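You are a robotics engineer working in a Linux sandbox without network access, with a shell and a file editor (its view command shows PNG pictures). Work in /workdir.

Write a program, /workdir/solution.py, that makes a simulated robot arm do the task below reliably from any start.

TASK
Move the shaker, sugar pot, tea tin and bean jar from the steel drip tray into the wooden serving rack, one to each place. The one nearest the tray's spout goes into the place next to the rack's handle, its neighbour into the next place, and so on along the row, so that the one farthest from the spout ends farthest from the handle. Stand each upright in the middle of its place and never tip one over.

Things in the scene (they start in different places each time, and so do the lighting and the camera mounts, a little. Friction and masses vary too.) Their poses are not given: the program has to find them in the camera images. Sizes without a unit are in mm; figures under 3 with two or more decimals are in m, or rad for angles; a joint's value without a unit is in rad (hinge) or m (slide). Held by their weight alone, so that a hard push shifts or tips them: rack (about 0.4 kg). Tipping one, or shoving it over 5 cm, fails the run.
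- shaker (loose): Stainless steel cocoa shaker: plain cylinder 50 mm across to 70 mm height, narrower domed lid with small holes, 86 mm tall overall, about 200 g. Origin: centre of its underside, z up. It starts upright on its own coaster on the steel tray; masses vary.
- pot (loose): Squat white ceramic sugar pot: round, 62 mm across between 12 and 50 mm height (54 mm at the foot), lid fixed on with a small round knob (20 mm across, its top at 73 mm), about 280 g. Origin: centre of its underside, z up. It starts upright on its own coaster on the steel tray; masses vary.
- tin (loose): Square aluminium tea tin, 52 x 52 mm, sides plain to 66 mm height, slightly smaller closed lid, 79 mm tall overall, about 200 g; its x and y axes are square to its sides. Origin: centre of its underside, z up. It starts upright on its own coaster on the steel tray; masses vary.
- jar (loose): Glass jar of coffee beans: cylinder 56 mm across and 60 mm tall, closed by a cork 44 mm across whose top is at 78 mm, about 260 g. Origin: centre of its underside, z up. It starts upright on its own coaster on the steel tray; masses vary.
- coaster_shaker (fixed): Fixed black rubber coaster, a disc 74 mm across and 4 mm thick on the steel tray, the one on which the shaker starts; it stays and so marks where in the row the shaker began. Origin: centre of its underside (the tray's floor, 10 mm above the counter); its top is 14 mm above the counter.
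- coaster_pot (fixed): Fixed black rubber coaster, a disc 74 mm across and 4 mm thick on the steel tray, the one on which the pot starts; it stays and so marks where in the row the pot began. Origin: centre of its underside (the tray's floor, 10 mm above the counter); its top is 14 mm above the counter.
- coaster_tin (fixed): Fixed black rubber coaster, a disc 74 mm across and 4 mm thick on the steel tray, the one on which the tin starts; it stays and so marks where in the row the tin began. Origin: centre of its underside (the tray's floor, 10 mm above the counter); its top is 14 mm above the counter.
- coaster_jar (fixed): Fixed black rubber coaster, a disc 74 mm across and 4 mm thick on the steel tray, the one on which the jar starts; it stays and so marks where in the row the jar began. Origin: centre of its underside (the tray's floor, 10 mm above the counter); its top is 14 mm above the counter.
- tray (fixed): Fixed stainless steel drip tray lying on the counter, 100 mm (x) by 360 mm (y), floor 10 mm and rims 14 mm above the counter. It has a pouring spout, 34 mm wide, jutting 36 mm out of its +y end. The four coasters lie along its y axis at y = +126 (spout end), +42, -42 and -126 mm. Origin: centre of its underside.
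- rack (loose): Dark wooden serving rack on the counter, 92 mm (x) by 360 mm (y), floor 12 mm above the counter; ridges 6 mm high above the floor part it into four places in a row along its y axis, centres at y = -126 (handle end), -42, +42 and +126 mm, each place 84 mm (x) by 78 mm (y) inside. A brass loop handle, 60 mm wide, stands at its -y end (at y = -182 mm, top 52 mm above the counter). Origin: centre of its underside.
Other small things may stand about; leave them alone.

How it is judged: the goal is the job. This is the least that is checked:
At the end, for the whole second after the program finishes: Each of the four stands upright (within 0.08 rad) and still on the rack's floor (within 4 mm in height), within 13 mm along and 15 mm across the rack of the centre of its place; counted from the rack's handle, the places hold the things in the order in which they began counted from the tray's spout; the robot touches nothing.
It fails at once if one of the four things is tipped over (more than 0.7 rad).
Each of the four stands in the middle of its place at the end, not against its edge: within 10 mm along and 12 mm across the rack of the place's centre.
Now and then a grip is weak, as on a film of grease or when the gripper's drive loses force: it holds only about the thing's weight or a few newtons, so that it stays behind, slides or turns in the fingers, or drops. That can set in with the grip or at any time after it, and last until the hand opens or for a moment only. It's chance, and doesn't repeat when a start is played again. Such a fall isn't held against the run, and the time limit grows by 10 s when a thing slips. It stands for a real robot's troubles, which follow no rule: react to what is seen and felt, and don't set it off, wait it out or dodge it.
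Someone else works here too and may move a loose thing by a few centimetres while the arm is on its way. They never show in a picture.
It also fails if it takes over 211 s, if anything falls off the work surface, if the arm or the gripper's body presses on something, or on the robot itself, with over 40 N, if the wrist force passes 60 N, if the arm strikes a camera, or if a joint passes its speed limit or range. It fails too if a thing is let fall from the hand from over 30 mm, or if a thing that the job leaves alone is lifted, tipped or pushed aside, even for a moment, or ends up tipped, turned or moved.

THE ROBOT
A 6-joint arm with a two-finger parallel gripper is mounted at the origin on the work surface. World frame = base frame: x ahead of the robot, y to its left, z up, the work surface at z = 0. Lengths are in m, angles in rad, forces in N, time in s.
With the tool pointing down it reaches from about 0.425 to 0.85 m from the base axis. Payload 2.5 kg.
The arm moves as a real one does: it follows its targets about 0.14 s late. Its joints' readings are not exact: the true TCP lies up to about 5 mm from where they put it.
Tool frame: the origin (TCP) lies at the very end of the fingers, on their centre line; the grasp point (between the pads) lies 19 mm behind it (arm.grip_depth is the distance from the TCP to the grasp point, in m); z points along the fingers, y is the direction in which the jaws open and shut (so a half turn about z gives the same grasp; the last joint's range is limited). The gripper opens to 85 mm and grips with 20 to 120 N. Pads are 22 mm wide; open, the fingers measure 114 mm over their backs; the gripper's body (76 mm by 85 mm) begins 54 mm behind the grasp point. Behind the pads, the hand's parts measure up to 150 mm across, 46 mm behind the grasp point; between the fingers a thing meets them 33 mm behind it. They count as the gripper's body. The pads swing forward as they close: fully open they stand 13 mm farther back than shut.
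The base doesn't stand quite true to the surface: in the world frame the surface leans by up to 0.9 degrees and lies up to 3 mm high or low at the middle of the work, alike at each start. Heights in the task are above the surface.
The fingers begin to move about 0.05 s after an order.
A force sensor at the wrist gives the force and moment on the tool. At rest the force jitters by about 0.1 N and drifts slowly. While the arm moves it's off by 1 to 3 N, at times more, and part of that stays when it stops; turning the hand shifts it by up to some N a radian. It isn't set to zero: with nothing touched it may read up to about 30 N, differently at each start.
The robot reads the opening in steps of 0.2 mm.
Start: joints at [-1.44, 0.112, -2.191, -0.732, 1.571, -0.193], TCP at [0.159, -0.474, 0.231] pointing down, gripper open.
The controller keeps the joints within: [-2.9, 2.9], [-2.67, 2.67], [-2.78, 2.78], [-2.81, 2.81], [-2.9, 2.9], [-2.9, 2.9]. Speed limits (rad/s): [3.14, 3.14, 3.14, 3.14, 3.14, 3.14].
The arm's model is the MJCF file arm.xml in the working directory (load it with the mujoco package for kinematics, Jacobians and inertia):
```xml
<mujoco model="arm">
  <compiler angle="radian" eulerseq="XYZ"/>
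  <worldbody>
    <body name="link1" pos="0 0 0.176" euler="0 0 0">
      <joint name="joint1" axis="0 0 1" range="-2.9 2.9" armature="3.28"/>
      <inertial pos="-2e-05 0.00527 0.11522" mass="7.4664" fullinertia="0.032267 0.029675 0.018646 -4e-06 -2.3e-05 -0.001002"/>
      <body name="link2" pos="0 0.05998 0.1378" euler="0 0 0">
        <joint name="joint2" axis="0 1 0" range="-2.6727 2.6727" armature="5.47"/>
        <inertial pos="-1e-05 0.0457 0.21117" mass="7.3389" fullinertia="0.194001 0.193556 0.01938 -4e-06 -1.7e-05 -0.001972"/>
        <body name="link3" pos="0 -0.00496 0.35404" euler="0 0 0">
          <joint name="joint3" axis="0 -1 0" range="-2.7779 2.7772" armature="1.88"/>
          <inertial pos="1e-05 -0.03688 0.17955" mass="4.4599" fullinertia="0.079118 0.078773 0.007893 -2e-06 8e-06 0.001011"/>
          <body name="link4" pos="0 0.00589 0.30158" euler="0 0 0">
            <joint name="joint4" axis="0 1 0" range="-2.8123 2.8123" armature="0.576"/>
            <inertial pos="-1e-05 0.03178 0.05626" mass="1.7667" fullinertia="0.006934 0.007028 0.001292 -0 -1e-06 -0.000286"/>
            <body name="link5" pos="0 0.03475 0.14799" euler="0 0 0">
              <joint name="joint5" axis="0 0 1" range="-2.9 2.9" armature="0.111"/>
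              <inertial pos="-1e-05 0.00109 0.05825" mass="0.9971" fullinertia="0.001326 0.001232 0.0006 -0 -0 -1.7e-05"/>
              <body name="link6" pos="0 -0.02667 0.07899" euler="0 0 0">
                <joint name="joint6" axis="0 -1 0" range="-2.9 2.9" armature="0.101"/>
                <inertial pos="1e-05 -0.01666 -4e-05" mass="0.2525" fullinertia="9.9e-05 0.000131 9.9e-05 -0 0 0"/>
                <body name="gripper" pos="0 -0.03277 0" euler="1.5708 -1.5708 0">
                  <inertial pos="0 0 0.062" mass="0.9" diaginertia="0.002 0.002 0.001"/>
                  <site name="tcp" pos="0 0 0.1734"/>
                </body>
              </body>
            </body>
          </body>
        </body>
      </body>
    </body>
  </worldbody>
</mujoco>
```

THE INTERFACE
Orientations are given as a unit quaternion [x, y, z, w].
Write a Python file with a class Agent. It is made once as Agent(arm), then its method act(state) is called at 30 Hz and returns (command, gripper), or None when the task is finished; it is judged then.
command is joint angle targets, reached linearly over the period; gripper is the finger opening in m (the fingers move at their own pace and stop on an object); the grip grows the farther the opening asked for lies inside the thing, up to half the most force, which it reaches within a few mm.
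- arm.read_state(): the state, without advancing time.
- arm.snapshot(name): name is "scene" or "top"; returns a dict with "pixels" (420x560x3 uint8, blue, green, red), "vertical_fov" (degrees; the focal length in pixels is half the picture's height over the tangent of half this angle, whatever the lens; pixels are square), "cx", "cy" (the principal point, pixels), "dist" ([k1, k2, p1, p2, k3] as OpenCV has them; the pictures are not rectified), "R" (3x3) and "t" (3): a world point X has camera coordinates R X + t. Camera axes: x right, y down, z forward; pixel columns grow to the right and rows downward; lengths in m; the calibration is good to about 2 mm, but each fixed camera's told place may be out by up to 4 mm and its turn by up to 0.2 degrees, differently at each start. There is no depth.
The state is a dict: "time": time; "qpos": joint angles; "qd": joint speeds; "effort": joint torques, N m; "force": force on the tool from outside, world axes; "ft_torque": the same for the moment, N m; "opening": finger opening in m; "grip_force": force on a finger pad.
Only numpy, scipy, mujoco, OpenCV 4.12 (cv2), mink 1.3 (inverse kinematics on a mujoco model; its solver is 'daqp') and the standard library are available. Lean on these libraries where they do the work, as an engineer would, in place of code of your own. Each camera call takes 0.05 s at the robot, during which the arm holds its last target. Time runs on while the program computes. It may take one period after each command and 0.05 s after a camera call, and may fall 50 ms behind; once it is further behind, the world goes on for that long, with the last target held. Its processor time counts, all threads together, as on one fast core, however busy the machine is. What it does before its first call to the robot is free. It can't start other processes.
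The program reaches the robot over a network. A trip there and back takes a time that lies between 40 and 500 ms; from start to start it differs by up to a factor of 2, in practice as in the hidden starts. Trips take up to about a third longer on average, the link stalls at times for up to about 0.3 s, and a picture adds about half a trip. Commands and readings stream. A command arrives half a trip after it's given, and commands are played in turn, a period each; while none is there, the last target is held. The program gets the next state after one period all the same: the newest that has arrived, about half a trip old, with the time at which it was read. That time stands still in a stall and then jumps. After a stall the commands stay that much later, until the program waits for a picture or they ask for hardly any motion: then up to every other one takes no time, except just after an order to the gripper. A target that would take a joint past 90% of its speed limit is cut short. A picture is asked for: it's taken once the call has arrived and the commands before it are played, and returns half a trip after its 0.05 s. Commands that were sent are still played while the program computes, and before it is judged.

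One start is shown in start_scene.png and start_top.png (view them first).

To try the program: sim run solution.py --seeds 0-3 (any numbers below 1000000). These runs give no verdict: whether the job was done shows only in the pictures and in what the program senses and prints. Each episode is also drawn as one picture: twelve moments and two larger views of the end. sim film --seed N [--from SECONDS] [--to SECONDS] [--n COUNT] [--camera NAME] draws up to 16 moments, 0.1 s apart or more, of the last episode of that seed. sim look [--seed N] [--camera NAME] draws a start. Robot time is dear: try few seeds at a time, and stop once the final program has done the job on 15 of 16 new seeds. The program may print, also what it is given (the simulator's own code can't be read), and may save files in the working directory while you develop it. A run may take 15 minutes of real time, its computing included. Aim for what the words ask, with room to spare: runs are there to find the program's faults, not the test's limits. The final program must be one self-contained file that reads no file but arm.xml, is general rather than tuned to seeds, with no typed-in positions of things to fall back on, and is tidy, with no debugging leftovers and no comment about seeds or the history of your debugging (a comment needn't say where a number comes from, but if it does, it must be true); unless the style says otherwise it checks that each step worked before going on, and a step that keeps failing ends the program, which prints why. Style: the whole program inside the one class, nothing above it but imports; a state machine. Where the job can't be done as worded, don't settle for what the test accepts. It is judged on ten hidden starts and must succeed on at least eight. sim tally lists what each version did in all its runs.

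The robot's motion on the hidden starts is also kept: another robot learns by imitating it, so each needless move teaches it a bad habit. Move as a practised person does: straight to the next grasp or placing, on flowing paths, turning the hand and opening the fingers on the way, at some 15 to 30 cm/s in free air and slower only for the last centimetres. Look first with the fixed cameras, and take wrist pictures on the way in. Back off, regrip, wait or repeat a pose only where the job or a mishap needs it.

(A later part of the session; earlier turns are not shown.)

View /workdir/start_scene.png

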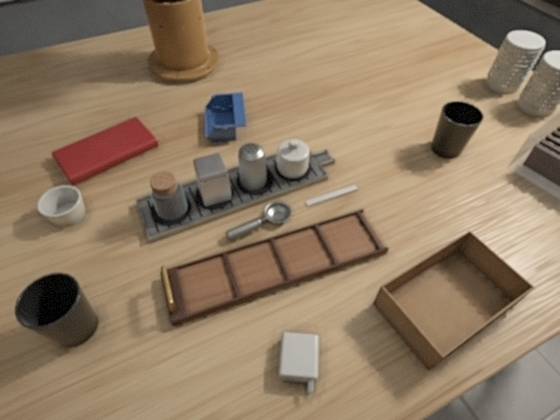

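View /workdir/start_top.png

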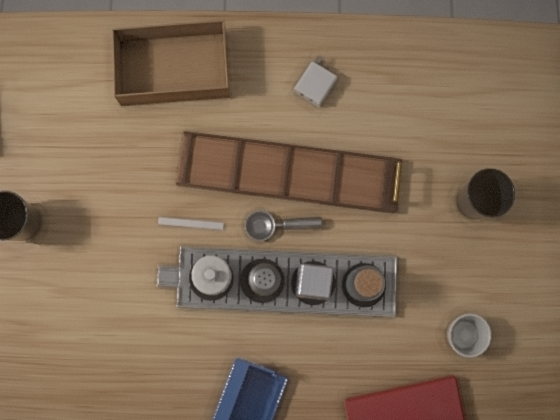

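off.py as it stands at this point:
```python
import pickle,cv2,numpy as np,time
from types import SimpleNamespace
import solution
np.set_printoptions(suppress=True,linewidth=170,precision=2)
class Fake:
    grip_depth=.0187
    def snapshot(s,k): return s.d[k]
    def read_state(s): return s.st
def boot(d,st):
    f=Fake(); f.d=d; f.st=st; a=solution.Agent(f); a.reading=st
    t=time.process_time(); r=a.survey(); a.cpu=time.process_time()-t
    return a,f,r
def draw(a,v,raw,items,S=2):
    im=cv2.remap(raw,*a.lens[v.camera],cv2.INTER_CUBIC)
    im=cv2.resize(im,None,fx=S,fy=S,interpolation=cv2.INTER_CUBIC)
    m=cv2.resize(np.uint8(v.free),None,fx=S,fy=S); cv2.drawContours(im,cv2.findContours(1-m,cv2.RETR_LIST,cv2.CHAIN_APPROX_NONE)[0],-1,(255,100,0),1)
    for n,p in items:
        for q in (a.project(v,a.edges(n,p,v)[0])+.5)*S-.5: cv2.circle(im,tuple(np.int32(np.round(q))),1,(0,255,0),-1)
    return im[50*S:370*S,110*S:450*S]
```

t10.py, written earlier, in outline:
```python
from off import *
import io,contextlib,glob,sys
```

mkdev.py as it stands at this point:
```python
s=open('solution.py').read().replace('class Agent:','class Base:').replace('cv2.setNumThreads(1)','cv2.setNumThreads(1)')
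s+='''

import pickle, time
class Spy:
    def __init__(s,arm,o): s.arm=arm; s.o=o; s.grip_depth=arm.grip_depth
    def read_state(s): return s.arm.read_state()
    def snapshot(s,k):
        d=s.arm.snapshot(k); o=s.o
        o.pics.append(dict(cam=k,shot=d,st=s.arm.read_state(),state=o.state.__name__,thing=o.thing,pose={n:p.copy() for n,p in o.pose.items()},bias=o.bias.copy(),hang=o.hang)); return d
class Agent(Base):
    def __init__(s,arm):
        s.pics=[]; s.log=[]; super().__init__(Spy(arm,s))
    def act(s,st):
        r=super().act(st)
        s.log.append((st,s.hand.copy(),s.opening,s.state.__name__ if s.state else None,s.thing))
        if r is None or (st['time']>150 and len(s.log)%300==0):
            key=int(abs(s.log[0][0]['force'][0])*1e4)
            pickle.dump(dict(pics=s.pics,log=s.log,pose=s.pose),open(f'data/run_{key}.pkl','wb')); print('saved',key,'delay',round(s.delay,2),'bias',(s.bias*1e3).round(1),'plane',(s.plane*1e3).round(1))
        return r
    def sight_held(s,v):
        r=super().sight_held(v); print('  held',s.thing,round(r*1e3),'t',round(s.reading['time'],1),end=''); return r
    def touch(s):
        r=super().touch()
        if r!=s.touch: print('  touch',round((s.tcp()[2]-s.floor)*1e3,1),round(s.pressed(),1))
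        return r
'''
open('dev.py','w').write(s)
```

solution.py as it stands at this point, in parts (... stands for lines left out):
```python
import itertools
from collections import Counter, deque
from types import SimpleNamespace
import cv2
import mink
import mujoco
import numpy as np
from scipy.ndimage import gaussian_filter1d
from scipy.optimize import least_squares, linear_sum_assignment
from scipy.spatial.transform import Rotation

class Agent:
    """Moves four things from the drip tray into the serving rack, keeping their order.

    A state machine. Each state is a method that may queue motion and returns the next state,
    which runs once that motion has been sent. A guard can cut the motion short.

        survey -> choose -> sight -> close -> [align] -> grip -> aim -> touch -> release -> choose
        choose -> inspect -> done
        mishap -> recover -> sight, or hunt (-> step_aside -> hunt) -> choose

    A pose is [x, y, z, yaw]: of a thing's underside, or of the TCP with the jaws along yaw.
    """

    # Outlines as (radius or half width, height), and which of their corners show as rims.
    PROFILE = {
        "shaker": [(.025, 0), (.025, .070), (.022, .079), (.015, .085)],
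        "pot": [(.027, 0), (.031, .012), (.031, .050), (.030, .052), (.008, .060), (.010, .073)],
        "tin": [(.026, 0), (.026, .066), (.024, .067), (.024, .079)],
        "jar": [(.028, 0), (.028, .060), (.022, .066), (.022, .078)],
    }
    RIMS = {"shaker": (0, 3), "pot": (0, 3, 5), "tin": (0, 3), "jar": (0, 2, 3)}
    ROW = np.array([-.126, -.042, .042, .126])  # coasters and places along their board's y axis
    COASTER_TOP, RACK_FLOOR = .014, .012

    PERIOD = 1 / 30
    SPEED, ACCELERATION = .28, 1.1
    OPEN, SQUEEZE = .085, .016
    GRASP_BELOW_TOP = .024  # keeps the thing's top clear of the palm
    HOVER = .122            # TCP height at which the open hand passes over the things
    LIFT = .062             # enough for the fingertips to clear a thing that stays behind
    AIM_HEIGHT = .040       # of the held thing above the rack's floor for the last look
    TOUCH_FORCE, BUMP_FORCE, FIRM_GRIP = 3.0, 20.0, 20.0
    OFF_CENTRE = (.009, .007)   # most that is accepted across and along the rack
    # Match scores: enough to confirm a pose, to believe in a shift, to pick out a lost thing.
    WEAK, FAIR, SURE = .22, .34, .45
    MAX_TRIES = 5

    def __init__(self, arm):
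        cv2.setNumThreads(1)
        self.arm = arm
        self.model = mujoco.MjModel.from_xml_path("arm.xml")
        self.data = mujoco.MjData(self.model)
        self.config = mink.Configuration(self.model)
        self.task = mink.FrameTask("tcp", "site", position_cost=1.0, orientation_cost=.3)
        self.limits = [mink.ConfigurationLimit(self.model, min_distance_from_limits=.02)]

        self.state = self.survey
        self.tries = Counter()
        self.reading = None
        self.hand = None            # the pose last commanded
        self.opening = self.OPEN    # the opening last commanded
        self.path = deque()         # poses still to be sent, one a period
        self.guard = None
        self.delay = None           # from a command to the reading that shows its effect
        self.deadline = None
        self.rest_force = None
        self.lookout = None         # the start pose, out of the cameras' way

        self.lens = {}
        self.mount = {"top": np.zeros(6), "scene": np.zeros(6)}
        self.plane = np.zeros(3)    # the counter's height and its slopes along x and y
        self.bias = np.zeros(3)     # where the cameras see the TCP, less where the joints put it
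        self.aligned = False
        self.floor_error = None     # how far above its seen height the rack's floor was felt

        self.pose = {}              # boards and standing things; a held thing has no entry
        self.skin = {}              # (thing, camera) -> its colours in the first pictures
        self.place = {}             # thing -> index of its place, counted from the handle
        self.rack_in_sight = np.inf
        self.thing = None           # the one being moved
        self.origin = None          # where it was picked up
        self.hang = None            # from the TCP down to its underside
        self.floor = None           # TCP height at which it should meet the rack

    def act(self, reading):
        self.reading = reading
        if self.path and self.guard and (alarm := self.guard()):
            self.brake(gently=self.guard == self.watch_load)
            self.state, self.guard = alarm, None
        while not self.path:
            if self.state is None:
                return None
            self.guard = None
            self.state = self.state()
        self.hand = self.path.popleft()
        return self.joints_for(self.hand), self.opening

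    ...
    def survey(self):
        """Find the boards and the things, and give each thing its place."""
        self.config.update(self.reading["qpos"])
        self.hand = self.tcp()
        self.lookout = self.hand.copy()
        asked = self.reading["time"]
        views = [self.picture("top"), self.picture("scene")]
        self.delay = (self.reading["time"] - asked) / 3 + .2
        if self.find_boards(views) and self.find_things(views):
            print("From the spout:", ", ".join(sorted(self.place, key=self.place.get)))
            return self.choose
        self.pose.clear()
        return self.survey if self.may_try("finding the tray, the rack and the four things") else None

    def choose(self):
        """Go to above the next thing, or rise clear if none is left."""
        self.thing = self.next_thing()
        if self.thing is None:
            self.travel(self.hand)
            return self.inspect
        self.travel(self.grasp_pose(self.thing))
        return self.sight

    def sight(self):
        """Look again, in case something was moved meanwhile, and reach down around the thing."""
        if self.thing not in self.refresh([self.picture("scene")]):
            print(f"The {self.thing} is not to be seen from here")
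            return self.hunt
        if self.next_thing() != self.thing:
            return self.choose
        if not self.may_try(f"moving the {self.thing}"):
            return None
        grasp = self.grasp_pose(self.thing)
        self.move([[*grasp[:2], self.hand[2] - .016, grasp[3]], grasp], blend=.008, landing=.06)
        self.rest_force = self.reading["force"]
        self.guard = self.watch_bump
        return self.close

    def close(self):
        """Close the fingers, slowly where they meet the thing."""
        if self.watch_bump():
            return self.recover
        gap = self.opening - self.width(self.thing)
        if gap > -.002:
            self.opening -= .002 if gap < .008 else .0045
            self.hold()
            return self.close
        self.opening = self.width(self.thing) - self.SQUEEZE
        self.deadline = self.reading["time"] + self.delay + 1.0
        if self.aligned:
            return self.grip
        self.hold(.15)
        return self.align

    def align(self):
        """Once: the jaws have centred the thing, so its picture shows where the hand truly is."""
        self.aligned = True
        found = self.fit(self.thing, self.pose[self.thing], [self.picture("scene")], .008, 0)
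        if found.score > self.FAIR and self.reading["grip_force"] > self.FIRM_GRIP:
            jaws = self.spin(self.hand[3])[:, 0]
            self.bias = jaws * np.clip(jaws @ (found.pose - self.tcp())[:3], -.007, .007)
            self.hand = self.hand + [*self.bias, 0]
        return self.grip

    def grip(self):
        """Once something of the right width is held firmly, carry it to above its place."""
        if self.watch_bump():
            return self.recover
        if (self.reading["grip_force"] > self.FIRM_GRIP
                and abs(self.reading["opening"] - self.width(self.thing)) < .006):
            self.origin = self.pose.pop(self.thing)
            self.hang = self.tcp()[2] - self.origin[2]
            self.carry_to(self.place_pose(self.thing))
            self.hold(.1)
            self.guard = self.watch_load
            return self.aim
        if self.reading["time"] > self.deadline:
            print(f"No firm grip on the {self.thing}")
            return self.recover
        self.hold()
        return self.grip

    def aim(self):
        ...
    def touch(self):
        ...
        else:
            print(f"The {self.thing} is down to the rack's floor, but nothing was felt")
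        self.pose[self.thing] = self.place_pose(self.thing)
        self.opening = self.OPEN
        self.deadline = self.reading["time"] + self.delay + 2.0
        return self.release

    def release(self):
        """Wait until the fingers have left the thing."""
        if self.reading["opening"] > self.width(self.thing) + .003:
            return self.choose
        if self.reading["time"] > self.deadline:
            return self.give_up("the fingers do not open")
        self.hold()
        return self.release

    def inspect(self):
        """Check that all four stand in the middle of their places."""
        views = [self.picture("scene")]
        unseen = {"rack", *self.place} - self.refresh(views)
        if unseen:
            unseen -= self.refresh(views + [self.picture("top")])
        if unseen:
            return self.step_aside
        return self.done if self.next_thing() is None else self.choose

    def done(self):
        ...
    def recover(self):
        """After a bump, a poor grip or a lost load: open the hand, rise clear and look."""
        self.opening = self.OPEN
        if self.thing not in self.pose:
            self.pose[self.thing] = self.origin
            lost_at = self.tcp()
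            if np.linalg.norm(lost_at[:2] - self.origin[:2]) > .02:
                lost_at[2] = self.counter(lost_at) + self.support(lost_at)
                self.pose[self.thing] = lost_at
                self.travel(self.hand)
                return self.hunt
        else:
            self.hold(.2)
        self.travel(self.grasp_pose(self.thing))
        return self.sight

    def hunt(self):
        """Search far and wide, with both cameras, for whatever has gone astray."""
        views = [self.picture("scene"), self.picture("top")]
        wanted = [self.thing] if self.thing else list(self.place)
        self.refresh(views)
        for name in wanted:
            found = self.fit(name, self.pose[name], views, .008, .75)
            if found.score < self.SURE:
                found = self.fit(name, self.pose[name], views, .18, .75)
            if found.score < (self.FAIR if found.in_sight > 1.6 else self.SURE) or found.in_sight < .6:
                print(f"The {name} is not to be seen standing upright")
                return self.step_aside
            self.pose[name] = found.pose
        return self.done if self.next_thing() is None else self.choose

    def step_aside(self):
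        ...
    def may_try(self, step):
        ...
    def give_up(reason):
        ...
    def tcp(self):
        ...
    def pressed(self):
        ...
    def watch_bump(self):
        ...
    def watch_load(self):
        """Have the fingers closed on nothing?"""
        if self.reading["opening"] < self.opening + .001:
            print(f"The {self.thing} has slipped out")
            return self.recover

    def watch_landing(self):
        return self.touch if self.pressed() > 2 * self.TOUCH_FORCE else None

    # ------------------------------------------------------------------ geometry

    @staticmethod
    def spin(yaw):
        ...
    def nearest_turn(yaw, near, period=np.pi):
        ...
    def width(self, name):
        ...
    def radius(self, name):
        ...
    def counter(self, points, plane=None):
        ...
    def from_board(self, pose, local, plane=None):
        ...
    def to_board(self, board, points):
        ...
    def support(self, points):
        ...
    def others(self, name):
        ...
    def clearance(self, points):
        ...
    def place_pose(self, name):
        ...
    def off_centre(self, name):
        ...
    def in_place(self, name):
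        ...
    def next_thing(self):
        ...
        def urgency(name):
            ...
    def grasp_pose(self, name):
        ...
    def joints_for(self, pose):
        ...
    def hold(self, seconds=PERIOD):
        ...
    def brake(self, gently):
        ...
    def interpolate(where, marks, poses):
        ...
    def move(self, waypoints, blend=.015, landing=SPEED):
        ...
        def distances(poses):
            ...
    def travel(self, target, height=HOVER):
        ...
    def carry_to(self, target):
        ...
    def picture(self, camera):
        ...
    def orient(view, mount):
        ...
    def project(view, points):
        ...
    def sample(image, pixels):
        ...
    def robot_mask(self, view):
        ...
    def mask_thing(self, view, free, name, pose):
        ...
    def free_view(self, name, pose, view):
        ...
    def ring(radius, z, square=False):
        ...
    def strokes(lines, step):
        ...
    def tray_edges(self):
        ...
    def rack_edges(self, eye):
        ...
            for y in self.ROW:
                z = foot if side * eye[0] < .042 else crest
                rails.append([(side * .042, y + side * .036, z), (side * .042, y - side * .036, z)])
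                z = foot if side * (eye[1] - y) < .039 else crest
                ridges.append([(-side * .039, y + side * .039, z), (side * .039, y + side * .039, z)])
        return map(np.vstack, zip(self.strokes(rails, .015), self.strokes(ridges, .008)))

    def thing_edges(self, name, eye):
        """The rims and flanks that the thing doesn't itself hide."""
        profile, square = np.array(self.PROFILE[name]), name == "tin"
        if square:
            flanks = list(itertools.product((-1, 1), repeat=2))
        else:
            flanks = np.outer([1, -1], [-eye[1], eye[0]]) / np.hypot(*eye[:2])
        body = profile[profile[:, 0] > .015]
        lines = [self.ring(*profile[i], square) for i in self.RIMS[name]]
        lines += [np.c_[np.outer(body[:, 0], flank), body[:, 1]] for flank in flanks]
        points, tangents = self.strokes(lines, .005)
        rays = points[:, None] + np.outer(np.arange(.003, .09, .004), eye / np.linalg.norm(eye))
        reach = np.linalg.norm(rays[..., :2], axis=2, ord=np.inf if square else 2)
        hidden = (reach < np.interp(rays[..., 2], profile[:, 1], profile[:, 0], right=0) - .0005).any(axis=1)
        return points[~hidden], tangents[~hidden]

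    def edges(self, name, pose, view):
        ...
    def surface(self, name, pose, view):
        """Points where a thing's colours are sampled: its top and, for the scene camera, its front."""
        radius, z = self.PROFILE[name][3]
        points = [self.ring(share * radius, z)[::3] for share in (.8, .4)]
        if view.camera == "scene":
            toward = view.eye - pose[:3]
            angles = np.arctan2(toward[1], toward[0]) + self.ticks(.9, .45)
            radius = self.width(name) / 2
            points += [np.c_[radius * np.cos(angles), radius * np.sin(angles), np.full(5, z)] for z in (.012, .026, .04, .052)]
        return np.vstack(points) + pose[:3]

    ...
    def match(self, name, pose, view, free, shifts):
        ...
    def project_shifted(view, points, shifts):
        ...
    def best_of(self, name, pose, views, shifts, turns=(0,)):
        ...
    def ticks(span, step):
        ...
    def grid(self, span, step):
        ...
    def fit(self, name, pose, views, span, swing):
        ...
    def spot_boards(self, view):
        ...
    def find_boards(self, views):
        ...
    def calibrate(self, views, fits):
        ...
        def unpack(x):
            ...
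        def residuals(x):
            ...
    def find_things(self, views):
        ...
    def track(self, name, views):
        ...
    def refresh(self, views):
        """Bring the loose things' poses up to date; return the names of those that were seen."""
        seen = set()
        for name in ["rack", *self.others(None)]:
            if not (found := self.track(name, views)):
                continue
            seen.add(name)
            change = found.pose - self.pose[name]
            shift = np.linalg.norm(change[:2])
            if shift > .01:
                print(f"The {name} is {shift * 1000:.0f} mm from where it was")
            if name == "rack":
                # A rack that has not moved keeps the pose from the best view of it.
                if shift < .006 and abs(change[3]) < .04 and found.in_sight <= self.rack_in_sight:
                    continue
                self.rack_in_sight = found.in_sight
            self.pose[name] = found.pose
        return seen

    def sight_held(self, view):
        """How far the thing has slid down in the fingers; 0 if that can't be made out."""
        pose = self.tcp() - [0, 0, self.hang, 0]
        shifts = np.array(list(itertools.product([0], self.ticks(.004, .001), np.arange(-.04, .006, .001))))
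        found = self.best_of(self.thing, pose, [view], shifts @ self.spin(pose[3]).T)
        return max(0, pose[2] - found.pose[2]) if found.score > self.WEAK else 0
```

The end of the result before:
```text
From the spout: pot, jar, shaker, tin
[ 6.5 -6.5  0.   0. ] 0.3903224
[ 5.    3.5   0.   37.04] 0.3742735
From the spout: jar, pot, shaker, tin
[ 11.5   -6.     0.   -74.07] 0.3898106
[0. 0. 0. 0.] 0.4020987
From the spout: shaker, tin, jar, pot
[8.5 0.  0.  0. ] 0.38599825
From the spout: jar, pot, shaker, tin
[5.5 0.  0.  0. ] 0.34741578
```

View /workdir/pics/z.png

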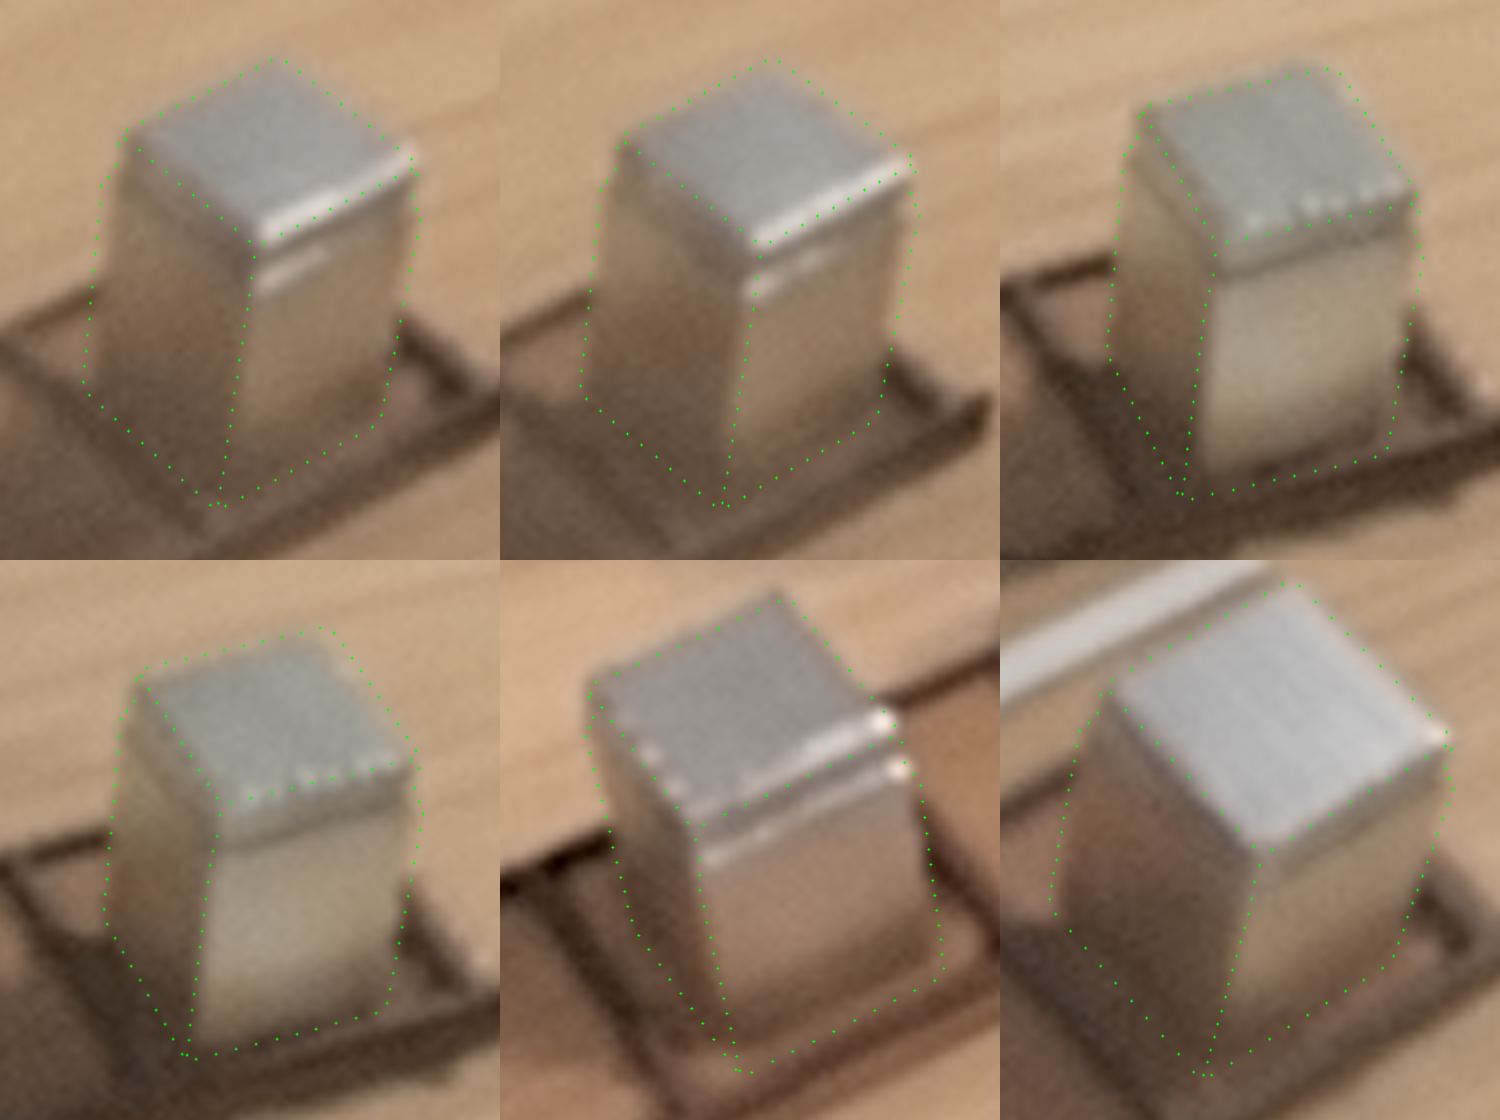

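```bash
cd /workdir; cat > t14.py <<'E'
from off import *
import t10
A=solution.Agent
def ev(n):
    r=[]
    for a,V,P in t10.two:
        a.pose=P; x,y=(a.fit(n,P[n],[v],.006,.1) for v in V); r.append((y.pose-x.pose)[[0,1,3]]*1e3)
    E=[];S=[]
    for a,V,P in t10.cases:
        a.pose=P
        x=a.fit(n,P[n],V,.012,.15)
        if x.in_sight<.6: continue
        g=a.grid(.054,.003); g=g[np.linalg.norm(g+P[n][:3]-x.pose[:3],axis=1)>.014]
        for o in a.others(n): g=g[np.linalg.norm(g[:,:2]+P[n][:2]-P[o][:2],axis=1)>.045]
        S.append((x.score,a.best_of(n,P[n],V,g).score))
        if a.support(P[n])==.012:
            ref=[a.fit(o,P[o],V,.012,0) for o in ('pot','jar') if a.support(P[o])==.012]
            ref=[a.to_board('rack',q.pose) for q in ref if q.in_sight>.6]
            if ref:
                d=a.to_board('rack',x.pose)-np.mean(ref[:1],0); d[1]=(d[1]+.042)%.084-.042; E.append(d*1e3)
    S=np.array(S)
    print(n,A.RIMS[n],A.PROFILE[n][2:],'scene-top',np.mean(r,0),np.std(r,0),'vs pot/jar',np.mean(E,0),np.std(E,0),'true',np.percentile(S[:,0],[0,20]),'false',S[:,1].max().round(2),'margin',np.percentile(S[:,0]-S[:,1],[0,20]))
for rims in ((0,3),(3,),(1,3)):
  for lid in (.024,.023):
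    A.RIMS['tin']=rims; A.PROFILE['tin'][2:]=[(lid,.067),(lid,.079)]; ev('tin')
for rims in ((0,3),(3,),(2,3),(1,3),(0,2,3)):
  for prof in ([(.022,.079),(.015,.085)],[(.0225,.077),(.0145,.086)]):
    A.RIMS['shaker']=rims; A.PROFILE['shaker'][2:]=prof; ev('shaker')
E
export OMP_NUM_THREADS=1 OPENBLAS_NUM_THREADS=1;  python t14.py
```

```text
tin (0, 3) [(0.024, 0.067), (0.024, 0.079)] scene-top [ -1.4    0.3  -14.81] [ 1.07  0.81 29.63] vs pot/jar [0.19 0.38] [3.24 2.03] true [0.3  0.36] false 0.42 margin [0.05 0.16]
Traceback (most recent call last):
  File "/workdir/t14.py", line 25, in <module>
    A.RIMS['tin']=rims; A.PROFILE['tin'][2:]=[(lid,.067),(lid,.079)]; ev('tin')
                                                                      ~~^^^^^^^
  File "/workdir/t14.py", line 7, in ev
    a.pose=P; x,y=(a.fit(n,P[n],[v],.006,.1) for v in V); r.append((y.pose-x.pose)[[0,1,3]]*1e3)
              ^^^
  File "/workdir/t14.py", line 7, in <genexpr>
    a.pose=P; x,y=(a.fit(n,P[n],[v],.006,.1) for v in V); r.append((y.pose-x.pose)[[0,1,3]]*1e3)
                   ~~~~~^^^^^^^^^^^^^^^^^^^^
  File "/workdir/solution.py", line 708, in fit
    found = self.best_of(name, pose, views, shifts, self.ticks(swing, turn_step))
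  File "/workdir/solution.py", line 681, in best_of
    np.sum([self.match(name, pose + [0, 0, 0, turn], view, free, shifts)
            ~~~~~~~~~~^^^^^^^^^^^^^^^^^^^^^^^^^^^^^^^^^^^^^^^^^^^^^^^^^^
  File "/workdir/solution.py", line 666, in match
    unlike = (self.sample(view.colour, pixels) - self.skin[name, view.camera]) / np.float32([.35, .2, .08])
              ~~~~~~~~~~~~~~~~~~~~~~~~~~~~~~~~~^~~~~~~~~~~~~~~~~~~~~~~~~~~~~~
ValueError: operands could not be broadcast together with shapes (49,12,3) (1,14,3)
```

```bash
cd /workdir; wc -l solution.py; python - <<'E'
s=open('solution.py').read()
s=s.replace("points = [self.ring(share * radius, z)[::3] for share in (.8, .4)]","points = [self.ring(.02, z)[:-1:3] * [share * radius / .02, share * radius / .02, 1] for share in (.8, .4)]")
open('solution.py','w').write(s)
E
export OMP_NUM_THREADS=1 OPENBLAS_NUM_THREADS=1;  python t14.py
```

```text
830 solution.py
tin (0, 3) [(0.024, 0.067), (0.024, 0.079)] scene-top [ -1.4    0.3  -14.81] [ 1.07  0.81 29.63] vs pot/jar [0.22 0.42] [3.25 2.01] true [0.31 0.36] false 0.41 margin [0.06 0.16]
tin (0, 3) [(0.023, 0.067), (0.023, 0.079)] scene-top [-2.55  0.85 -3.7 ] [ 1.23  1.05 38.67] vs pot/jar [0.68 0.23] [3.43 2.36] true [0.29 0.36] false 0.41 margin [0.08 0.14]
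tin (3,) [(0.024, 0.067), (0.024, 0.079)] scene-top [ 0.   -0.55 -7.41] [ 1.55  1.06 36.29] vs pot/jar [0.92 0.03] [2.51 2.05] true [0.37 0.41] false 0.48 margin [0.09 0.21]
tin (3,) [(0.023, 0.067), (0.023, 0.079)] scene-top [  0.1   -0.45 -29.63] [ 1.32  1.19 43.19] vs pot/jar [ 1.19 -0.05] [2.73 1.98] true [0.34 0.41] false 0.51 margin [0.05 0.21]
tin (1, 3) [(0.024, 0.067), (0.024, 0.079)] scene-top [ -0.75  -0.1  -11.11] [ 1.45  0.99 37.22] vs pot/jar [ 0.88 -0.1 ] [2.52 2.15] true [0.3  0.36] false 0.48 margin [0.03 0.12]
tin (1, 3) [(0.023, 0.067), (0.023, 0.079)] scene-top [-0.8   0.15 -7.41] [ 0.95  1.   39.89] vs pot/jar [ 1.09 -0.2 ] [2.3  2.02] true [0.27 0.35] false 0.49 margin [0.   0.11]
shaker (0, 3) [(0.022, 0.079), (0.015, 0.085)] scene-top [-3.25  2.05  0.  ] [2.12 1.21 0.  ] vs pot/jar [ 0.95 -0.25] [1.96 1.54] true [0.3 0.4] false 0.48 margin [-0.07  0.15]
shaker (0, 3) [(0.0225, 0.077), (0.0145, 0.086)] scene-top [-3.8   2.55  0.  ] [1.62 1.13 0.  ] vs pot/jar [ 0.77 -0.6 ] [1.96 1.67] true [0.29 0.37] false 0.51 margin [-0.14  0.11]
shaker (3,) [(0.022, 0.079), (0.015, 0.085)] scene-top [-2.05  2.05  0.  ] [2.56 1.13 0.  ] vs pot/jar [0.17 0.49] [2.73 1.55] true [0.26 0.35] false 0.44 margin [-0.03  0.13]
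shaker (3,) [(0.0225, 0.077), (0.0145, 0.086)] scene-top [-0.85  1.8   0.  ] [1.96 1.03 0.  ] vs pot/jar [ 0.21 -0.7 ] [2.4  1.63] true [0.25 0.33] false 0.56 margin [-0.06  0.12]
shaker (2, 3) [(0.022, 0.079), (0.015, 0.085)] scene-top [-0.45  0.1   0.  ] [1.33 1.62 0.  ] vs pot/jar [ 1.93 -0.36] [1.36 2.27] true [0.31 0.41] false 0.4 margin [0.02 0.22]
shaker (2, 3) [(0.0225, 0.077), (0.0145, 0.086)] scene-top [-1.95  1.1   0.  ] [0.96 0.86 0.  ] vs pot/jar [ 0.89 -0.24] [1.85 1.67] true [0.29 0.42] false 0.41 margin [0.02 0.22]
shaker (1, 3) [(0.022, 0.079), (0.015, 0.085)] scene-top [-4.4   2.55  0.  ] [2.89 2.37 0.  ] vs pot/jar [-3.62  2.08] [2.87 2.39] true [0.19 0.34] false 0.42 margin [0.02 0.14]
shaker (1, 3) [(0.0225, 0.077), (0.0145, 0.086)] scene-top [-3.15  2.55  0.  ] [3.33 3.05 0.  ] vs pot/jar [-3.14  1.81] [2.88 2.77] true [0.2  0.32] false 0.34 margin [-0.03  0.13]
shaker (0, 2, 3) [(0.022, 0.079), (0.015, 0.085)] scene-top [-1.7  1.2  0. ] [1.35 1.25 0.  ] vs pot/jar [ 1.51 -0.19] [1.48 1.76] true [0.36 0.41] false 0.43 margin [0.   0.23]
shaker (0, 2, 3) [(0.0225, 0.077), (0.0145, 0.086)] scene-top [-2.7  1.5  0. ] [1.31 0.95 0.  ] vs pot/jar [ 0.95 -0.44] [1.72 1.51] true [0.35 0.41] false 0.43 margin [-0.03  0.24]
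```

```bash
cd /workdir; python - <<'E'
s=open('solution.py').read()
def rep(a,b):
    global s
    assert s.count(a)==1,(s.count(a),a); s=s.replace(a,b)
def between(a,b,new):
    global s
    i=s.index(a); j=s.index(b,i) if b else len(s); s=s[:i]+new+s[j:]
rep('''"shaker": (0, 3), "pot": (0, 3, 5), "tin": (0, 3), "jar": (0, 2, 3)}''','''"shaker": (2, 3), "pot": (0, 3, 5), "tin": (3,), "jar": (0, 2, 3)}''')
rep('''    def thing_edges(self, name, eye):
        """The rims and flanks that the thing doesn't itself hide."""''','''    def thing_edges(self, name, eye):
        """The rims and flanks that the thing doesn't itself hide.

        Metal mirrors what it stands on, so its foot counts only while it is held up.
        """''')
rep("for i in self.RIMS[name]]","for i in rims]")
rep("        body = profile[profile","        held = name in self.place and name not in self.pose\n        rims = {0, *self.RIMS[name]} if held else self.RIMS[name]\n        body = profile[profile")
rep("close -> [align] -> grip","close -> grip")
rep("        mishap ->","        a grip that weakens during the lift -> put_back -> aim -> touch -> release -> choose\n        any other mishap ->")
rep("        self.aligned = False\n","")
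rep("        self.rack_in_sight = np.inf\n","        self.in_sight = {}          # how much of each was in sight when its pose was taken\n        self.unchecked = None       # the thing last set in the rack, until it is looked at\n")
rep("        self.hang = None ","        self.returning = False      # whether it is going back there\n        self.goal = None            # where it is being set down\n        self.hang = None ")
rep("should meet the rack","should touch down")
rep("3.0, 20.0, 20.0","2.5, 20.0, 20.0")
rep("(.009, .007)   #","(.009, .0075)  #")
between('        if self.thing not in self.refresh([self.picture("scene")])','        if self.next_thing() != self.thing','''        seen = self.look({self.thing})
        if self.unchecked in seen:
            self.learn_bias(self.unchecked)
        self.unchecked = None
        if self.thing not in seen:
            print(f"The {self.thing} is not to be seen from here")
            return self.hunt
''')
between("        if self.aligned:\n            return self.grip","    def grip(","        return self.grip\n\n")
rep("            self.guard = self.watch_load\n","            self.returning = False\n            self.guard = self.watch_carry\n")
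between("    def aim(","    def release(",'''    def put_back(self):
        """The grip went weak before the thing had left its spot: set it down again there."""
        print(f"The grip on the {self.thing} went weak")
        self.returning = True
        self.hold(.15)
        return self.aim

    def aim(self):
        """Look at the rack and at how the thing hangs, then lower it until it nearly stands."""
        view = self.picture("scene")
        if self.watch_load():
            return self.recover
        slid = self.sight_held(view)
        if slid > .012:
            print(f"The {self.thing} hangs {slid * 1000:.0f} mm low")
        self.mask_thing(view, view.free, self.thing, self.tcp() - [0, 0, self.hang + slid, 0])
        if self.returning:
            self.goal, margin = np.array([*self.origin[:3], self.hand[3]]), .002
        elif "rack" in self.refresh([view]) or "rack" in self.refresh([view, self.picture("top")]):
            self.goal = self.place_pose(self.thing)
            margin = .004 if self.floor_error is None else self.floor_error + .001
        else:
            return self.aim if self.may_try("finding the rack") else None
        x, y, z, yaw = self.goal
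        self.floor = z + self.hang
        z = min(self.floor + margin + max(0, slid - .003), self.hand[2])
        self.move([[x, y, min(z + .02, self.hand[2]), yaw], [x, y, z, yaw]], blend=.006, landing=.04)
        self.rest_force = self.reading["force"]
        self.guard = self.watch_landing
        return self.touch

    def touch(self):
        """Creep down until the thing is felt to stand, slowly enough for the link's delay."""
        if self.watch_load():
            return self.recover
        if self.pressed() > self.TOUCH_FORCE:
            error = self.tcp()[2] - self.floor
            if abs(error) < .007 and not self.returning:
                self.floor_error = error
        elif self.hand[2] > self.floor - .010:
            self.path.append(self.hand - [0, 0, self.OVERRUN / self.delay * self.PERIOD, 0])
            return self.touch
        else:
            print(f"The {self.thing} should be standing by now, but nothing was felt")
        self.expect(self.thing, self.goal)
        self.unchecked = None if self.returning else self.thing
        self.opening = self.OPEN
        self.deadline = self.reading["time"] + self.delay + 2.0
        return self.release

''')
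rep("    TOUCH_FORCE, B","    OVERRUN = .0025         # how far the hand may creep on before a touch is reported\n    TOUCH_FORCE, B")
between('        views = [self.picture("scene")]\n        unseen','            return self.step_aside','''        wanted = {"rack", *self.place}
        if wanted - self.look(wanted):
''')
between("        if self.thing not in self.pose:\n            self.pose[self.thing] = self.origin","        self.travel(self.grasp_pose(self.thing))\n        return self.sight\n\n    def hunt",'''        if self.thing in self.pose:
            self.expect(self.thing, self.pose[self.thing])
            self.hold(.2)
        elif np.linalg.norm(self.lost_at[:2] - self.origin[:2]) < .02:
            self.expect(self.thing, self.origin)
        else:
            x, y, _, yaw = spot = self.lost_at
            self.expect(self.thing, np.array([x, y, self.counter(spot) + self.support(spot), yaw]))
            self.travel(self.hand)
            return self.hunt
''')
rep("        self.goal = None ","        self.lost_at = None         # where the hand was when it was found empty\n        self.goal = None ")
rep('''has slipped out")
            return self.recover
''','''has slipped out")
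            self.lost_at = self.tcp()
            return self.recover

    def watch_carry(self):
        over_origin = np.linalg.norm(self.hand[:2] - self.origin[:2]) < .025
        if over_origin and self.reading["grip_force"] < self.FIRM_GRIP:
            return self.put_back
        return self.watch_load()
''')
rep("gently=self.guard == self.watch_load","gently=self.guard == self.watch_carry")
rep("            self.pose[name] = found.pose\n        return self.done","            self.pose[name], self.in_sight[name] = found.pose, found.in_sight\n        return self.done")
between('            if name == "rack":\n                # A rack','    def sight_held','''            # What has not moved keeps the pose from the best view of it.
            moved = shift > .006 or abs(change[3]) > (.04 if name == "rack" else .12)
            if moved or found.in_sight > self.in_sight.get(name, len(self.mount)):
                self.pose[name], self.in_sight[name] = found.pose, found.in_sight
        return seen

    def look(self, wanted):
        """Refresh with the scene camera, and with the top one too if that leaves a doubt."""
        views = [self.picture("scene")]
        seen = self.refresh(views)
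        astray = any(self.support(self.pose[name]) == self.RACK_FLOOR and not self.in_place(name)
                     for name in self.others(self.thing))
        if astray or wanted - seen:
            seen |= self.refresh(views + [self.picture("top")])
        return seen

    def expect(self, name, pose):
        """Note where a thing should be; any sighting of it will overrule this."""
        self.pose[name], self.in_sight[name] = pose, 0

    def learn_bias(self, name):
        """The jaws centre a thing, so its miss across the rack is the hand's own error."""
        miss = np.clip(self.off_centre(name)[0], -.01, .01)
        change = .6 * miss * self.spin(self.pose["rack"][3])[:, 0]
        self.bias = self.bias + change
        self.hand = self.hand + [*change, 0]

''')
rep("self.in_sight.get(name, len(self.mount))","self.in_sight[name]")
rep('''            print("From the spout:"''','''            self.in_sight = dict.fromkeys(self.pose, len(views))
            print("From the spout:"''')
open('solution.py','w').write(s)
d=open('mkdev.py').read()
d=d.replace("    def sight_held","""    def done(s):
        super().done()
        s.travel(s.lookout,.23); s.hold(.3); return s.audit
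    def audit(s):
        V=[s.picture('top'),s.picture('scene')]; s.skin={}
        for c,vv in (('top',V[:1]),('both',V)):
            s.pose['rack']=s.fit('rack',s.pose['rack'],vv,.01,.04).pose
            for n in s.place: s.pose[n]=s.fit(n,s.pose[n],vv,.01,.1).pose
            print('AUDIT',c,[(n,*(s.off_centre(n)*1e3).round().astype(int).tolist()) for n in sorted(s.place,key=s.place.get)])
    def sight_held""",1)
open('mkdev.py','w').write(d)
E
python mkdev.py; sed -n 1,420p solution.py
```

```text
import itertools
from collections import Counter, deque
from types import SimpleNamespace

import cv2
import mink
import mujoco
import numpy as np
from scipy.ndimage import gaussian_filter1d
from scipy.optimize import least_squares, linear_sum_assignment
from scipy.spatial.transform import Rotation


class Agent:
    """Moves four things from the drip tray into the serving rack, keeping their order.

    A state machine. Each state is a method that may queue motion and returns the next state,
    which runs once that motion has been sent. A guard can cut the motion short.

        survey -> choose -> sight -> close -> grip -> aim -> touch -> release -> choose
        choose -> inspect -> done
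        a grip that weakens during the lift -> put_back -> aim -> touch -> release -> choose
        any other mishap -> recover -> sight, or hunt (-> step_aside -> hunt) -> choose

    A pose is [x, y, z, yaw]: of a thing's underside, or of the TCP with the jaws along yaw.
    """

    # Outlines as (radius or half width, height), and which of their corners show as rims.
    PROFILE = {
        "shaker": [(.025, 0), (.025, .070), (.022, .079), (.015, .085)],
        "pot": [(.027, 0), (.031, .012), (.031, .050), (.030, .052), (.008, .060), (.010, .073)],
        "tin": [(.026, 0), (.026, .066), (.024, .067), (.024, .079)],
        "jar": [(.028, 0), (.028, .060), (.022, .066), (.022, .078)],
    }
    RIMS = {"shaker": (2, 3), "pot": (0, 3, 5), "tin": (3,), "jar": (0, 2, 3)}
    ROW = np.array([-.126, -.042, .042, .126])  # coasters and places along their board's y axis
    COASTER_TOP, RACK_FLOOR = .014, .012

    PERIOD = 1 / 30
    SPEED, ACCELERATION = .28, 1.1
    OPEN, SQUEEZE = .085, .016
    GRASP_BELOW_TOP = .024  # keeps the thing's top clear of the palm
    HOVER = .122            # TCP height at which the open hand passes over the things
    LIFT = .062             # enough for the fingertips to clear a thing that stays behind
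    AIM_HEIGHT = .040       # of the held thing above the rack's floor for the last look
    OVERRUN = .0025         # how far the hand may creep on before a touch is reported
    TOUCH_FORCE, BUMP_FORCE, FIRM_GRIP = 2.5, 20.0, 20.0
    OFF_CENTRE = (.009, .0075)  # most that is accepted across and along the rack
    # Match scores: enough to confirm a pose, to believe in a shift, to pick out a lost thing.
    WEAK, FAIR, SURE = .22, .34, .45
    MAX_TRIES = 5

    def __init__(self, arm):
        cv2.setNumThreads(1)
        self.arm = arm
        self.model = mujoco.MjModel.from_xml_path("arm.xml")
        self.data = mujoco.MjData(self.model)
        self.config = mink.Configuration(self.model)
        self.task = mink.FrameTask("tcp", "site", position_cost=1.0, orientation_cost=.3)
        self.limits = [mink.ConfigurationLimit(self.model, min_distance_from_limits=.02)]

        self.state = self.survey
        self.tries = Counter()
        self.reading = None
        self.hand = None            # the pose last commanded
        self.opening = self.OPEN    # the opening last commanded
        self.path = deque()         # poses still to be sent, one a period
        self.guard = None
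        self.delay = None           # from a command to the reading that shows its effect
        self.deadline = None
        self.rest_force = None
        self.lookout = None         # the start pose, out of the cameras' way

        self.lens = {}
        self.mount = {"top": np.zeros(6), "scene": np.zeros(6)}
        self.plane = np.zeros(3)    # the counter's height and its slopes along x and y
        self.bias = np.zeros(3)     # where the cameras see the TCP, less where the joints put it
        self.floor_error = None     # how far above its seen height the rack's floor was felt

        self.pose = {}              # boards and standing things; a held thing has no entry
        self.skin = {}              # (thing, camera) -> its colours in the first pictures
        self.place = {}             # thing -> index of its place, counted from the handle
        self.in_sight = {}          # how much of each was in sight when its pose was taken
        self.unchecked = None       # the thing last set in the rack, until it is looked at
        self.thing = None           # the one being moved
        self.origin = None          # where it was picked up
        self.returning = False      # whether it is going back there
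        self.lost_at = None         # where the hand was when it was found empty
        self.goal = None            # where it is being set down
        self.hang = None            # from the TCP down to its underside
        self.floor = None           # TCP height at which it should touch down

    def act(self, reading):
        self.reading = reading
        if self.path and self.guard and (alarm := self.guard()):
            self.brake(gently=self.guard == self.watch_carry)
            self.state, self.guard = alarm, None
        while not self.path:
            if self.state is None:
                return None
            self.guard = None
            self.state = self.state()
        self.hand = self.path.popleft()
        return self.joints_for(self.hand), self.opening

    # ------------------------------------------------------------------ states

    def survey(self):
        """Find the boards and the things, and give each thing its place."""
        self.config.update(self.reading["qpos"])
        self.hand = self.tcp()
        self.lookout = self.hand.copy()
        asked = self.reading["time"]
        views = [self.picture("top"), self.picture("scene")]
        self.delay = (self.reading["time"] - asked) / 3 + .2
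        if self.find_boards(views) and self.find_things(views):
            self.in_sight = dict.fromkeys(self.pose, len(views))
            print("From the spout:", ", ".join(sorted(self.place, key=self.place.get)))
            return self.choose
        self.pose.clear()
        return self.survey if self.may_try("finding the tray, the rack and the four things") else None

    def choose(self):
        """Go to above the next thing, or rise clear if none is left."""
        self.thing = self.next_thing()
        if self.thing is None:
            self.travel(self.hand)
            return self.inspect
        self.travel(self.grasp_pose(self.thing))
        return self.sight

    def sight(self):
        """Look again, in case something was moved meanwhile, and reach down around the thing."""
        seen = self.look({self.thing})
        if self.unchecked in seen:
            self.learn_bias(self.unchecked)
        self.unchecked = None
        if self.thing not in seen:
            print(f"The {self.thing} is not to be seen from here")
            return self.hunt
        if self.next_thing() != self.thing:
            return self.choose
        if not self.may_try(f"moving the {self.thing}"):
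            return None
        grasp = self.grasp_pose(self.thing)
        self.move([[*grasp[:2], self.hand[2] - .016, grasp[3]], grasp], blend=.008, landing=.06)
        self.rest_force = self.reading["force"]
        self.guard = self.watch_bump
        return self.close

    def close(self):
        """Close the fingers, slowly where they meet the thing."""
        if self.watch_bump():
            return self.recover
        gap = self.opening - self.width(self.thing)
        if gap > -.002:
            self.opening -= .002 if gap < .008 else .0045
            self.hold()
            return self.close
        self.opening = self.width(self.thing) - self.SQUEEZE
        self.deadline = self.reading["time"] + self.delay + 1.0
        return self.grip

    def grip(self):
        """Once something of the right width is held firmly, carry it to above its place."""
        if self.watch_bump():
            return self.recover
        if (self.reading["grip_force"] > self.FIRM_GRIP
                and abs(self.reading["opening"] - self.width(self.thing)) < .006):
            self.origin = self.pose.pop(self.thing)
            self.hang = self.tcp()[2] - self.origin[2]
            self.carry_to(self.place_pose(self.thing))
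            self.hold(.1)
            self.returning = False
            self.guard = self.watch_carry
            return self.aim
        if self.reading["time"] > self.deadline:
            print(f"No firm grip on the {self.thing}")
            return self.recover
        self.hold()
        return self.grip

    def put_back(self):
        """The grip went weak before the thing had left its spot: set it down again there."""
        print(f"The grip on the {self.thing} went weak")
        self.returning = True
        self.hold(.15)
        return self.aim

    def aim(self):
        """Look at the rack and at how the thing hangs, then lower it until it nearly stands."""
        view = self.picture("scene")
        if self.watch_load():
            return self.recover
        slid = self.sight_held(view)
        if slid > .012:
            print(f"The {self.thing} hangs {slid * 1000:.0f} mm low")
        self.mask_thing(view, view.free, self.thing, self.tcp() - [0, 0, self.hang + slid, 0])
        if self.returning:
            self.goal, margin = np.array([*self.origin[:3], self.hand[3]]), .002
        elif "rack" in self.refresh([view]) or "rack" in self.refresh([view, self.picture("top")]):
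            self.goal = self.place_pose(self.thing)
            margin = .004 if self.floor_error is None else self.floor_error + .001
        else:
            return self.aim if self.may_try("finding the rack") else None
        x, y, z, yaw = self.goal
        self.floor = z + self.hang
        z = min(self.floor + margin + max(0, slid - .003), self.hand[2])
        self.move([[x, y, min(z + .02, self.hand[2]), yaw], [x, y, z, yaw]], blend=.006, landing=.04)
        self.rest_force = self.reading["force"]
        self.guard = self.watch_landing
        return self.touch

    def touch(self):
        """Creep down until the thing is felt to stand, slowly enough for the link's delay."""
        if self.watch_load():
            return self.recover
        if self.pressed() > self.TOUCH_FORCE:
            error = self.tcp()[2] - self.floor
            if abs(error) < .007 and not self.returning:
                self.floor_error = error
        elif self.hand[2] > self.floor - .010:
            self.path.append(self.hand - [0, 0, self.OVERRUN / self.delay * self.PERIOD, 0])
            return self.touch
        else:
            print(f"The {self.thing} should be standing by now, but nothing was felt")
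        self.expect(self.thing, self.goal)
        self.unchecked = None if self.returning else self.thing
        self.opening = self.OPEN
        self.deadline = self.reading["time"] + self.delay + 2.0
        return self.release

    def release(self):
        """Wait until the fingers have left the thing."""
        if self.reading["opening"] > self.width(self.thing) + .003:
            return self.choose
        if self.reading["time"] > self.deadline:
            return self.give_up("the fingers do not open")
        self.hold()
        return self.release

    def inspect(self):
        """Check that all four stand in the middle of their places."""
        wanted = {"rack", *self.place}
        if wanted - self.look(wanted):
            return self.step_aside
        return self.done if self.next_thing() is None else self.choose

    def done(self):
        for name in sorted(self.place, key=self.place.get):
            across, along = 1000 * self.off_centre(name)
            print(f"Place {self.place[name] + 1}: {name}, {along:+.0f} mm along, {across:+.0f} mm across")
        print("Done")

    def recover(self):
        """After a bump, a poor grip or a lost load: open the hand, rise clear and look."""
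        self.opening = self.OPEN
        if self.thing in self.pose:
            self.expect(self.thing, self.pose[self.thing])
            self.hold(.2)
        elif np.linalg.norm(self.lost_at[:2] - self.origin[:2]) < .02:
            self.expect(self.thing, self.origin)
        else:
            x, y, _, yaw = spot = self.lost_at
            self.expect(self.thing, np.array([x, y, self.counter(spot) + self.support(spot), yaw]))
            self.travel(self.hand)
            return self.hunt
        self.travel(self.grasp_pose(self.thing))
        return self.sight

    def hunt(self):
        """Search far and wide, with both cameras, for whatever has gone astray."""
        views = [self.picture("scene"), self.picture("top")]
        wanted = [self.thing] if self.thing else list(self.place)
        self.refresh(views)
        for name in wanted:
            found = self.fit(name, self.pose[name], views, .008, .75)
            if found.score < self.SURE:
                found = self.fit(name, self.pose[name], views, .18, .75)
            if found.score < (self.FAIR if found.in_sight > 1.6 else self.SURE) or found.in_sight < .6:
                print(f"The {name} is not to be seen standing upright")
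                return self.step_aside
            self.pose[name], self.in_sight[name] = found.pose, found.in_sight
        return self.done if self.next_thing() is None else self.choose

    def step_aside(self):
        """Take the arm out of the cameras' way."""
        if not self.may_try("finding every thing standing upright"):
            return None
        self.travel(self.lookout, self.lookout[2] - self.counter(self.lookout))
        return self.hunt

    def may_try(self, step):
        self.tries[step] += 1
        if self.tries[step] > self.MAX_TRIES:
            self.give_up(f"{step} keeps failing")
        return self.tries[step] <= self.MAX_TRIES

    @staticmethod
    def give_up(reason):
        print(f"Stopped: {reason}")

    # ------------------------------------------------------------------ feeling

    def tcp(self):
        self.data.qpos[:] = self.reading["qpos"]
        mujoco.mj_kinematics(self.model, self.data)
        site = self.data.site("tcp")
        jaws = -site.xmat.reshape(3, 3)[:, 1]
        return np.array([*site.xpos + self.bias, np.arctan2(jaws[1], jaws[0])])

    def pressed(self):
        return self.reading["force"][2] - self.rest_force[2]

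    def watch_bump(self):
        """Have the open fingers run into something?"""
        force = np.linalg.norm(self.reading["force"] - self.rest_force)
        if force > self.BUMP_FORCE and self.reading["opening"] > self.OPEN - .005:
            print(f"Bumped into something at the {self.thing}")
            return self.recover

    def watch_load(self):
        """Have the fingers closed on nothing?"""
        if self.reading["opening"] < self.opening + .001:
            print(f"The {self.thing} has slipped out")
            self.lost_at = self.tcp()
            return self.recover

    def watch_carry(self):
        over_origin = np.linalg.norm(self.hand[:2] - self.origin[:2]) < .025
        if over_origin and self.reading["grip_force"] < self.FIRM_GRIP:
            return self.put_back
        return self.watch_load()

    def watch_landing(self):
        return self.touch if self.pressed() > 2 * self.TOUCH_FORCE else None

    # ------------------------------------------------------------------ geometry

    @staticmethod
    def spin(yaw):
        c, s = np.cos(yaw), np.sin(yaw)
        return np.array([[c, -s, 0], [s, c, 0], [0, 0, 1]])

    @staticmethod
    def nearest_turn(yaw, near, period=np.pi):
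        return near + (yaw - near + period / 2) % period - period / 2

    def width(self, name):
        return 2 * max(radius for radius, _ in self.PROFILE[name])

    def radius(self, name):
        return self.width(name) / 2 * (1.3 if name == "tin" else 1)

    def counter(self, points, plane=None):
        height, slope_x, slope_y = self.plane if plane is None else plane
        return height + slope_x * (points[..., 0] - .6) + slope_y * points[..., 1]

    def from_board(self, pose, local, plane=None):
        points = np.asarray(local, float) @ self.spin(pose[3]).T + [pose[0], pose[1], 0]
        points[..., 2] += self.counter(points, plane)
        return points

    def to_board(self, board, points):
        pose = self.pose[board]
        return (points[..., :2] - pose[:2]) @ self.spin(pose[3])[:2, :2]

    def support(self, points):
        """Height above the counter at which a thing stands at these points."""
        on = [(np.abs(self.to_board(board, points)) < [.05, .18]).all(axis=-1) for board in ("tray", "rack")]
        return np.select(on, [self.COASTER_TOP, self.RACK_FLOOR], 0.0)

    def others(self, name):
        return [other for other in self.PROFILE if other != name and other in self.pose]

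    def clearance(self, points):
        """Distance from each point to the nearest thing but the one being moved."""
        return np.min([np.linalg.norm(points[..., :2] - self.pose[name][:2], axis=-1) - self.radius(name)
                       for name in self.others(self.thing)], axis=0)

    def place_pose(self, name):
        rack = self.pose["rack"]
        centre = self.from_board(rack, [0, self.ROW[self.place[name]], self.RACK_FLOOR])
        return np.array([*centre, self.nearest_turn(rack[3], self.hand[3])])

    def off_centre(self, name):
        return self.to_board("rack", self.pose[name]) - [0, self.ROW[self.place[name]]]

    def in_place(self, name):
        return (np.abs(self.off_centre(name)) < self.OFF_CENTRE).all()

    def next_thing(self):
        """First any that is astray off the tray, for it may be in the way; else the nearest."""
        def urgency(name):
            pose = self.pose[name]
            return self.support(pose) == self.COASTER_TOP, np.linalg.norm(pose[:2] - self.hand[:2])

        return min((name for name in self.place if not self.in_place(name)), key=urgency, default=None)

    def grasp_pose(self, name):
        """Jaws across the row, or as near to that as leaves room for the open fingers."""
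        pose = self.pose[name]
        board = "tray" if self.support(pose) == self.COASTER_TOP else "rack"
        across = self.nearest_turn(self.pose[board][3], 0)
        if name == "tin":
            square = self.nearest_turn(pose[3], across, np.pi / 2)
            yaws = np.array([square, self.nearest_turn(square + np.pi / 2, across)])
        else:
            yaws = across + np.radians(np.arange(-90, 90, 15))
        jaws = np.c_[np.cos(yaws), np.sin(yaws)]
        room = self.clearance(pose[:2] + np.multiply.outer([-.06, -.045, .045, .06], jaws)).min(axis=0)
        yaw = yaws[np.argmax(np.minimum(room, .022) - .002 * np.abs(yaws - across))]
        height = self.PROFILE[name][-1][1] - self.GRASP_BELOW_TOP - self.arm.grip_depth
        return np.array([pose[0], pose[1], pose[2] + height, yaw])

    # ------------------------------------------------------------------ moving

    def joints_for(self, pose):
        pointing_down = np.array([[0, -1, 0], [-1, 0, 0], [0, 0, -1.0]])
        rotation = mink.SO3.from_matrix(self.spin(pose[3]) @ pointing_down)
```

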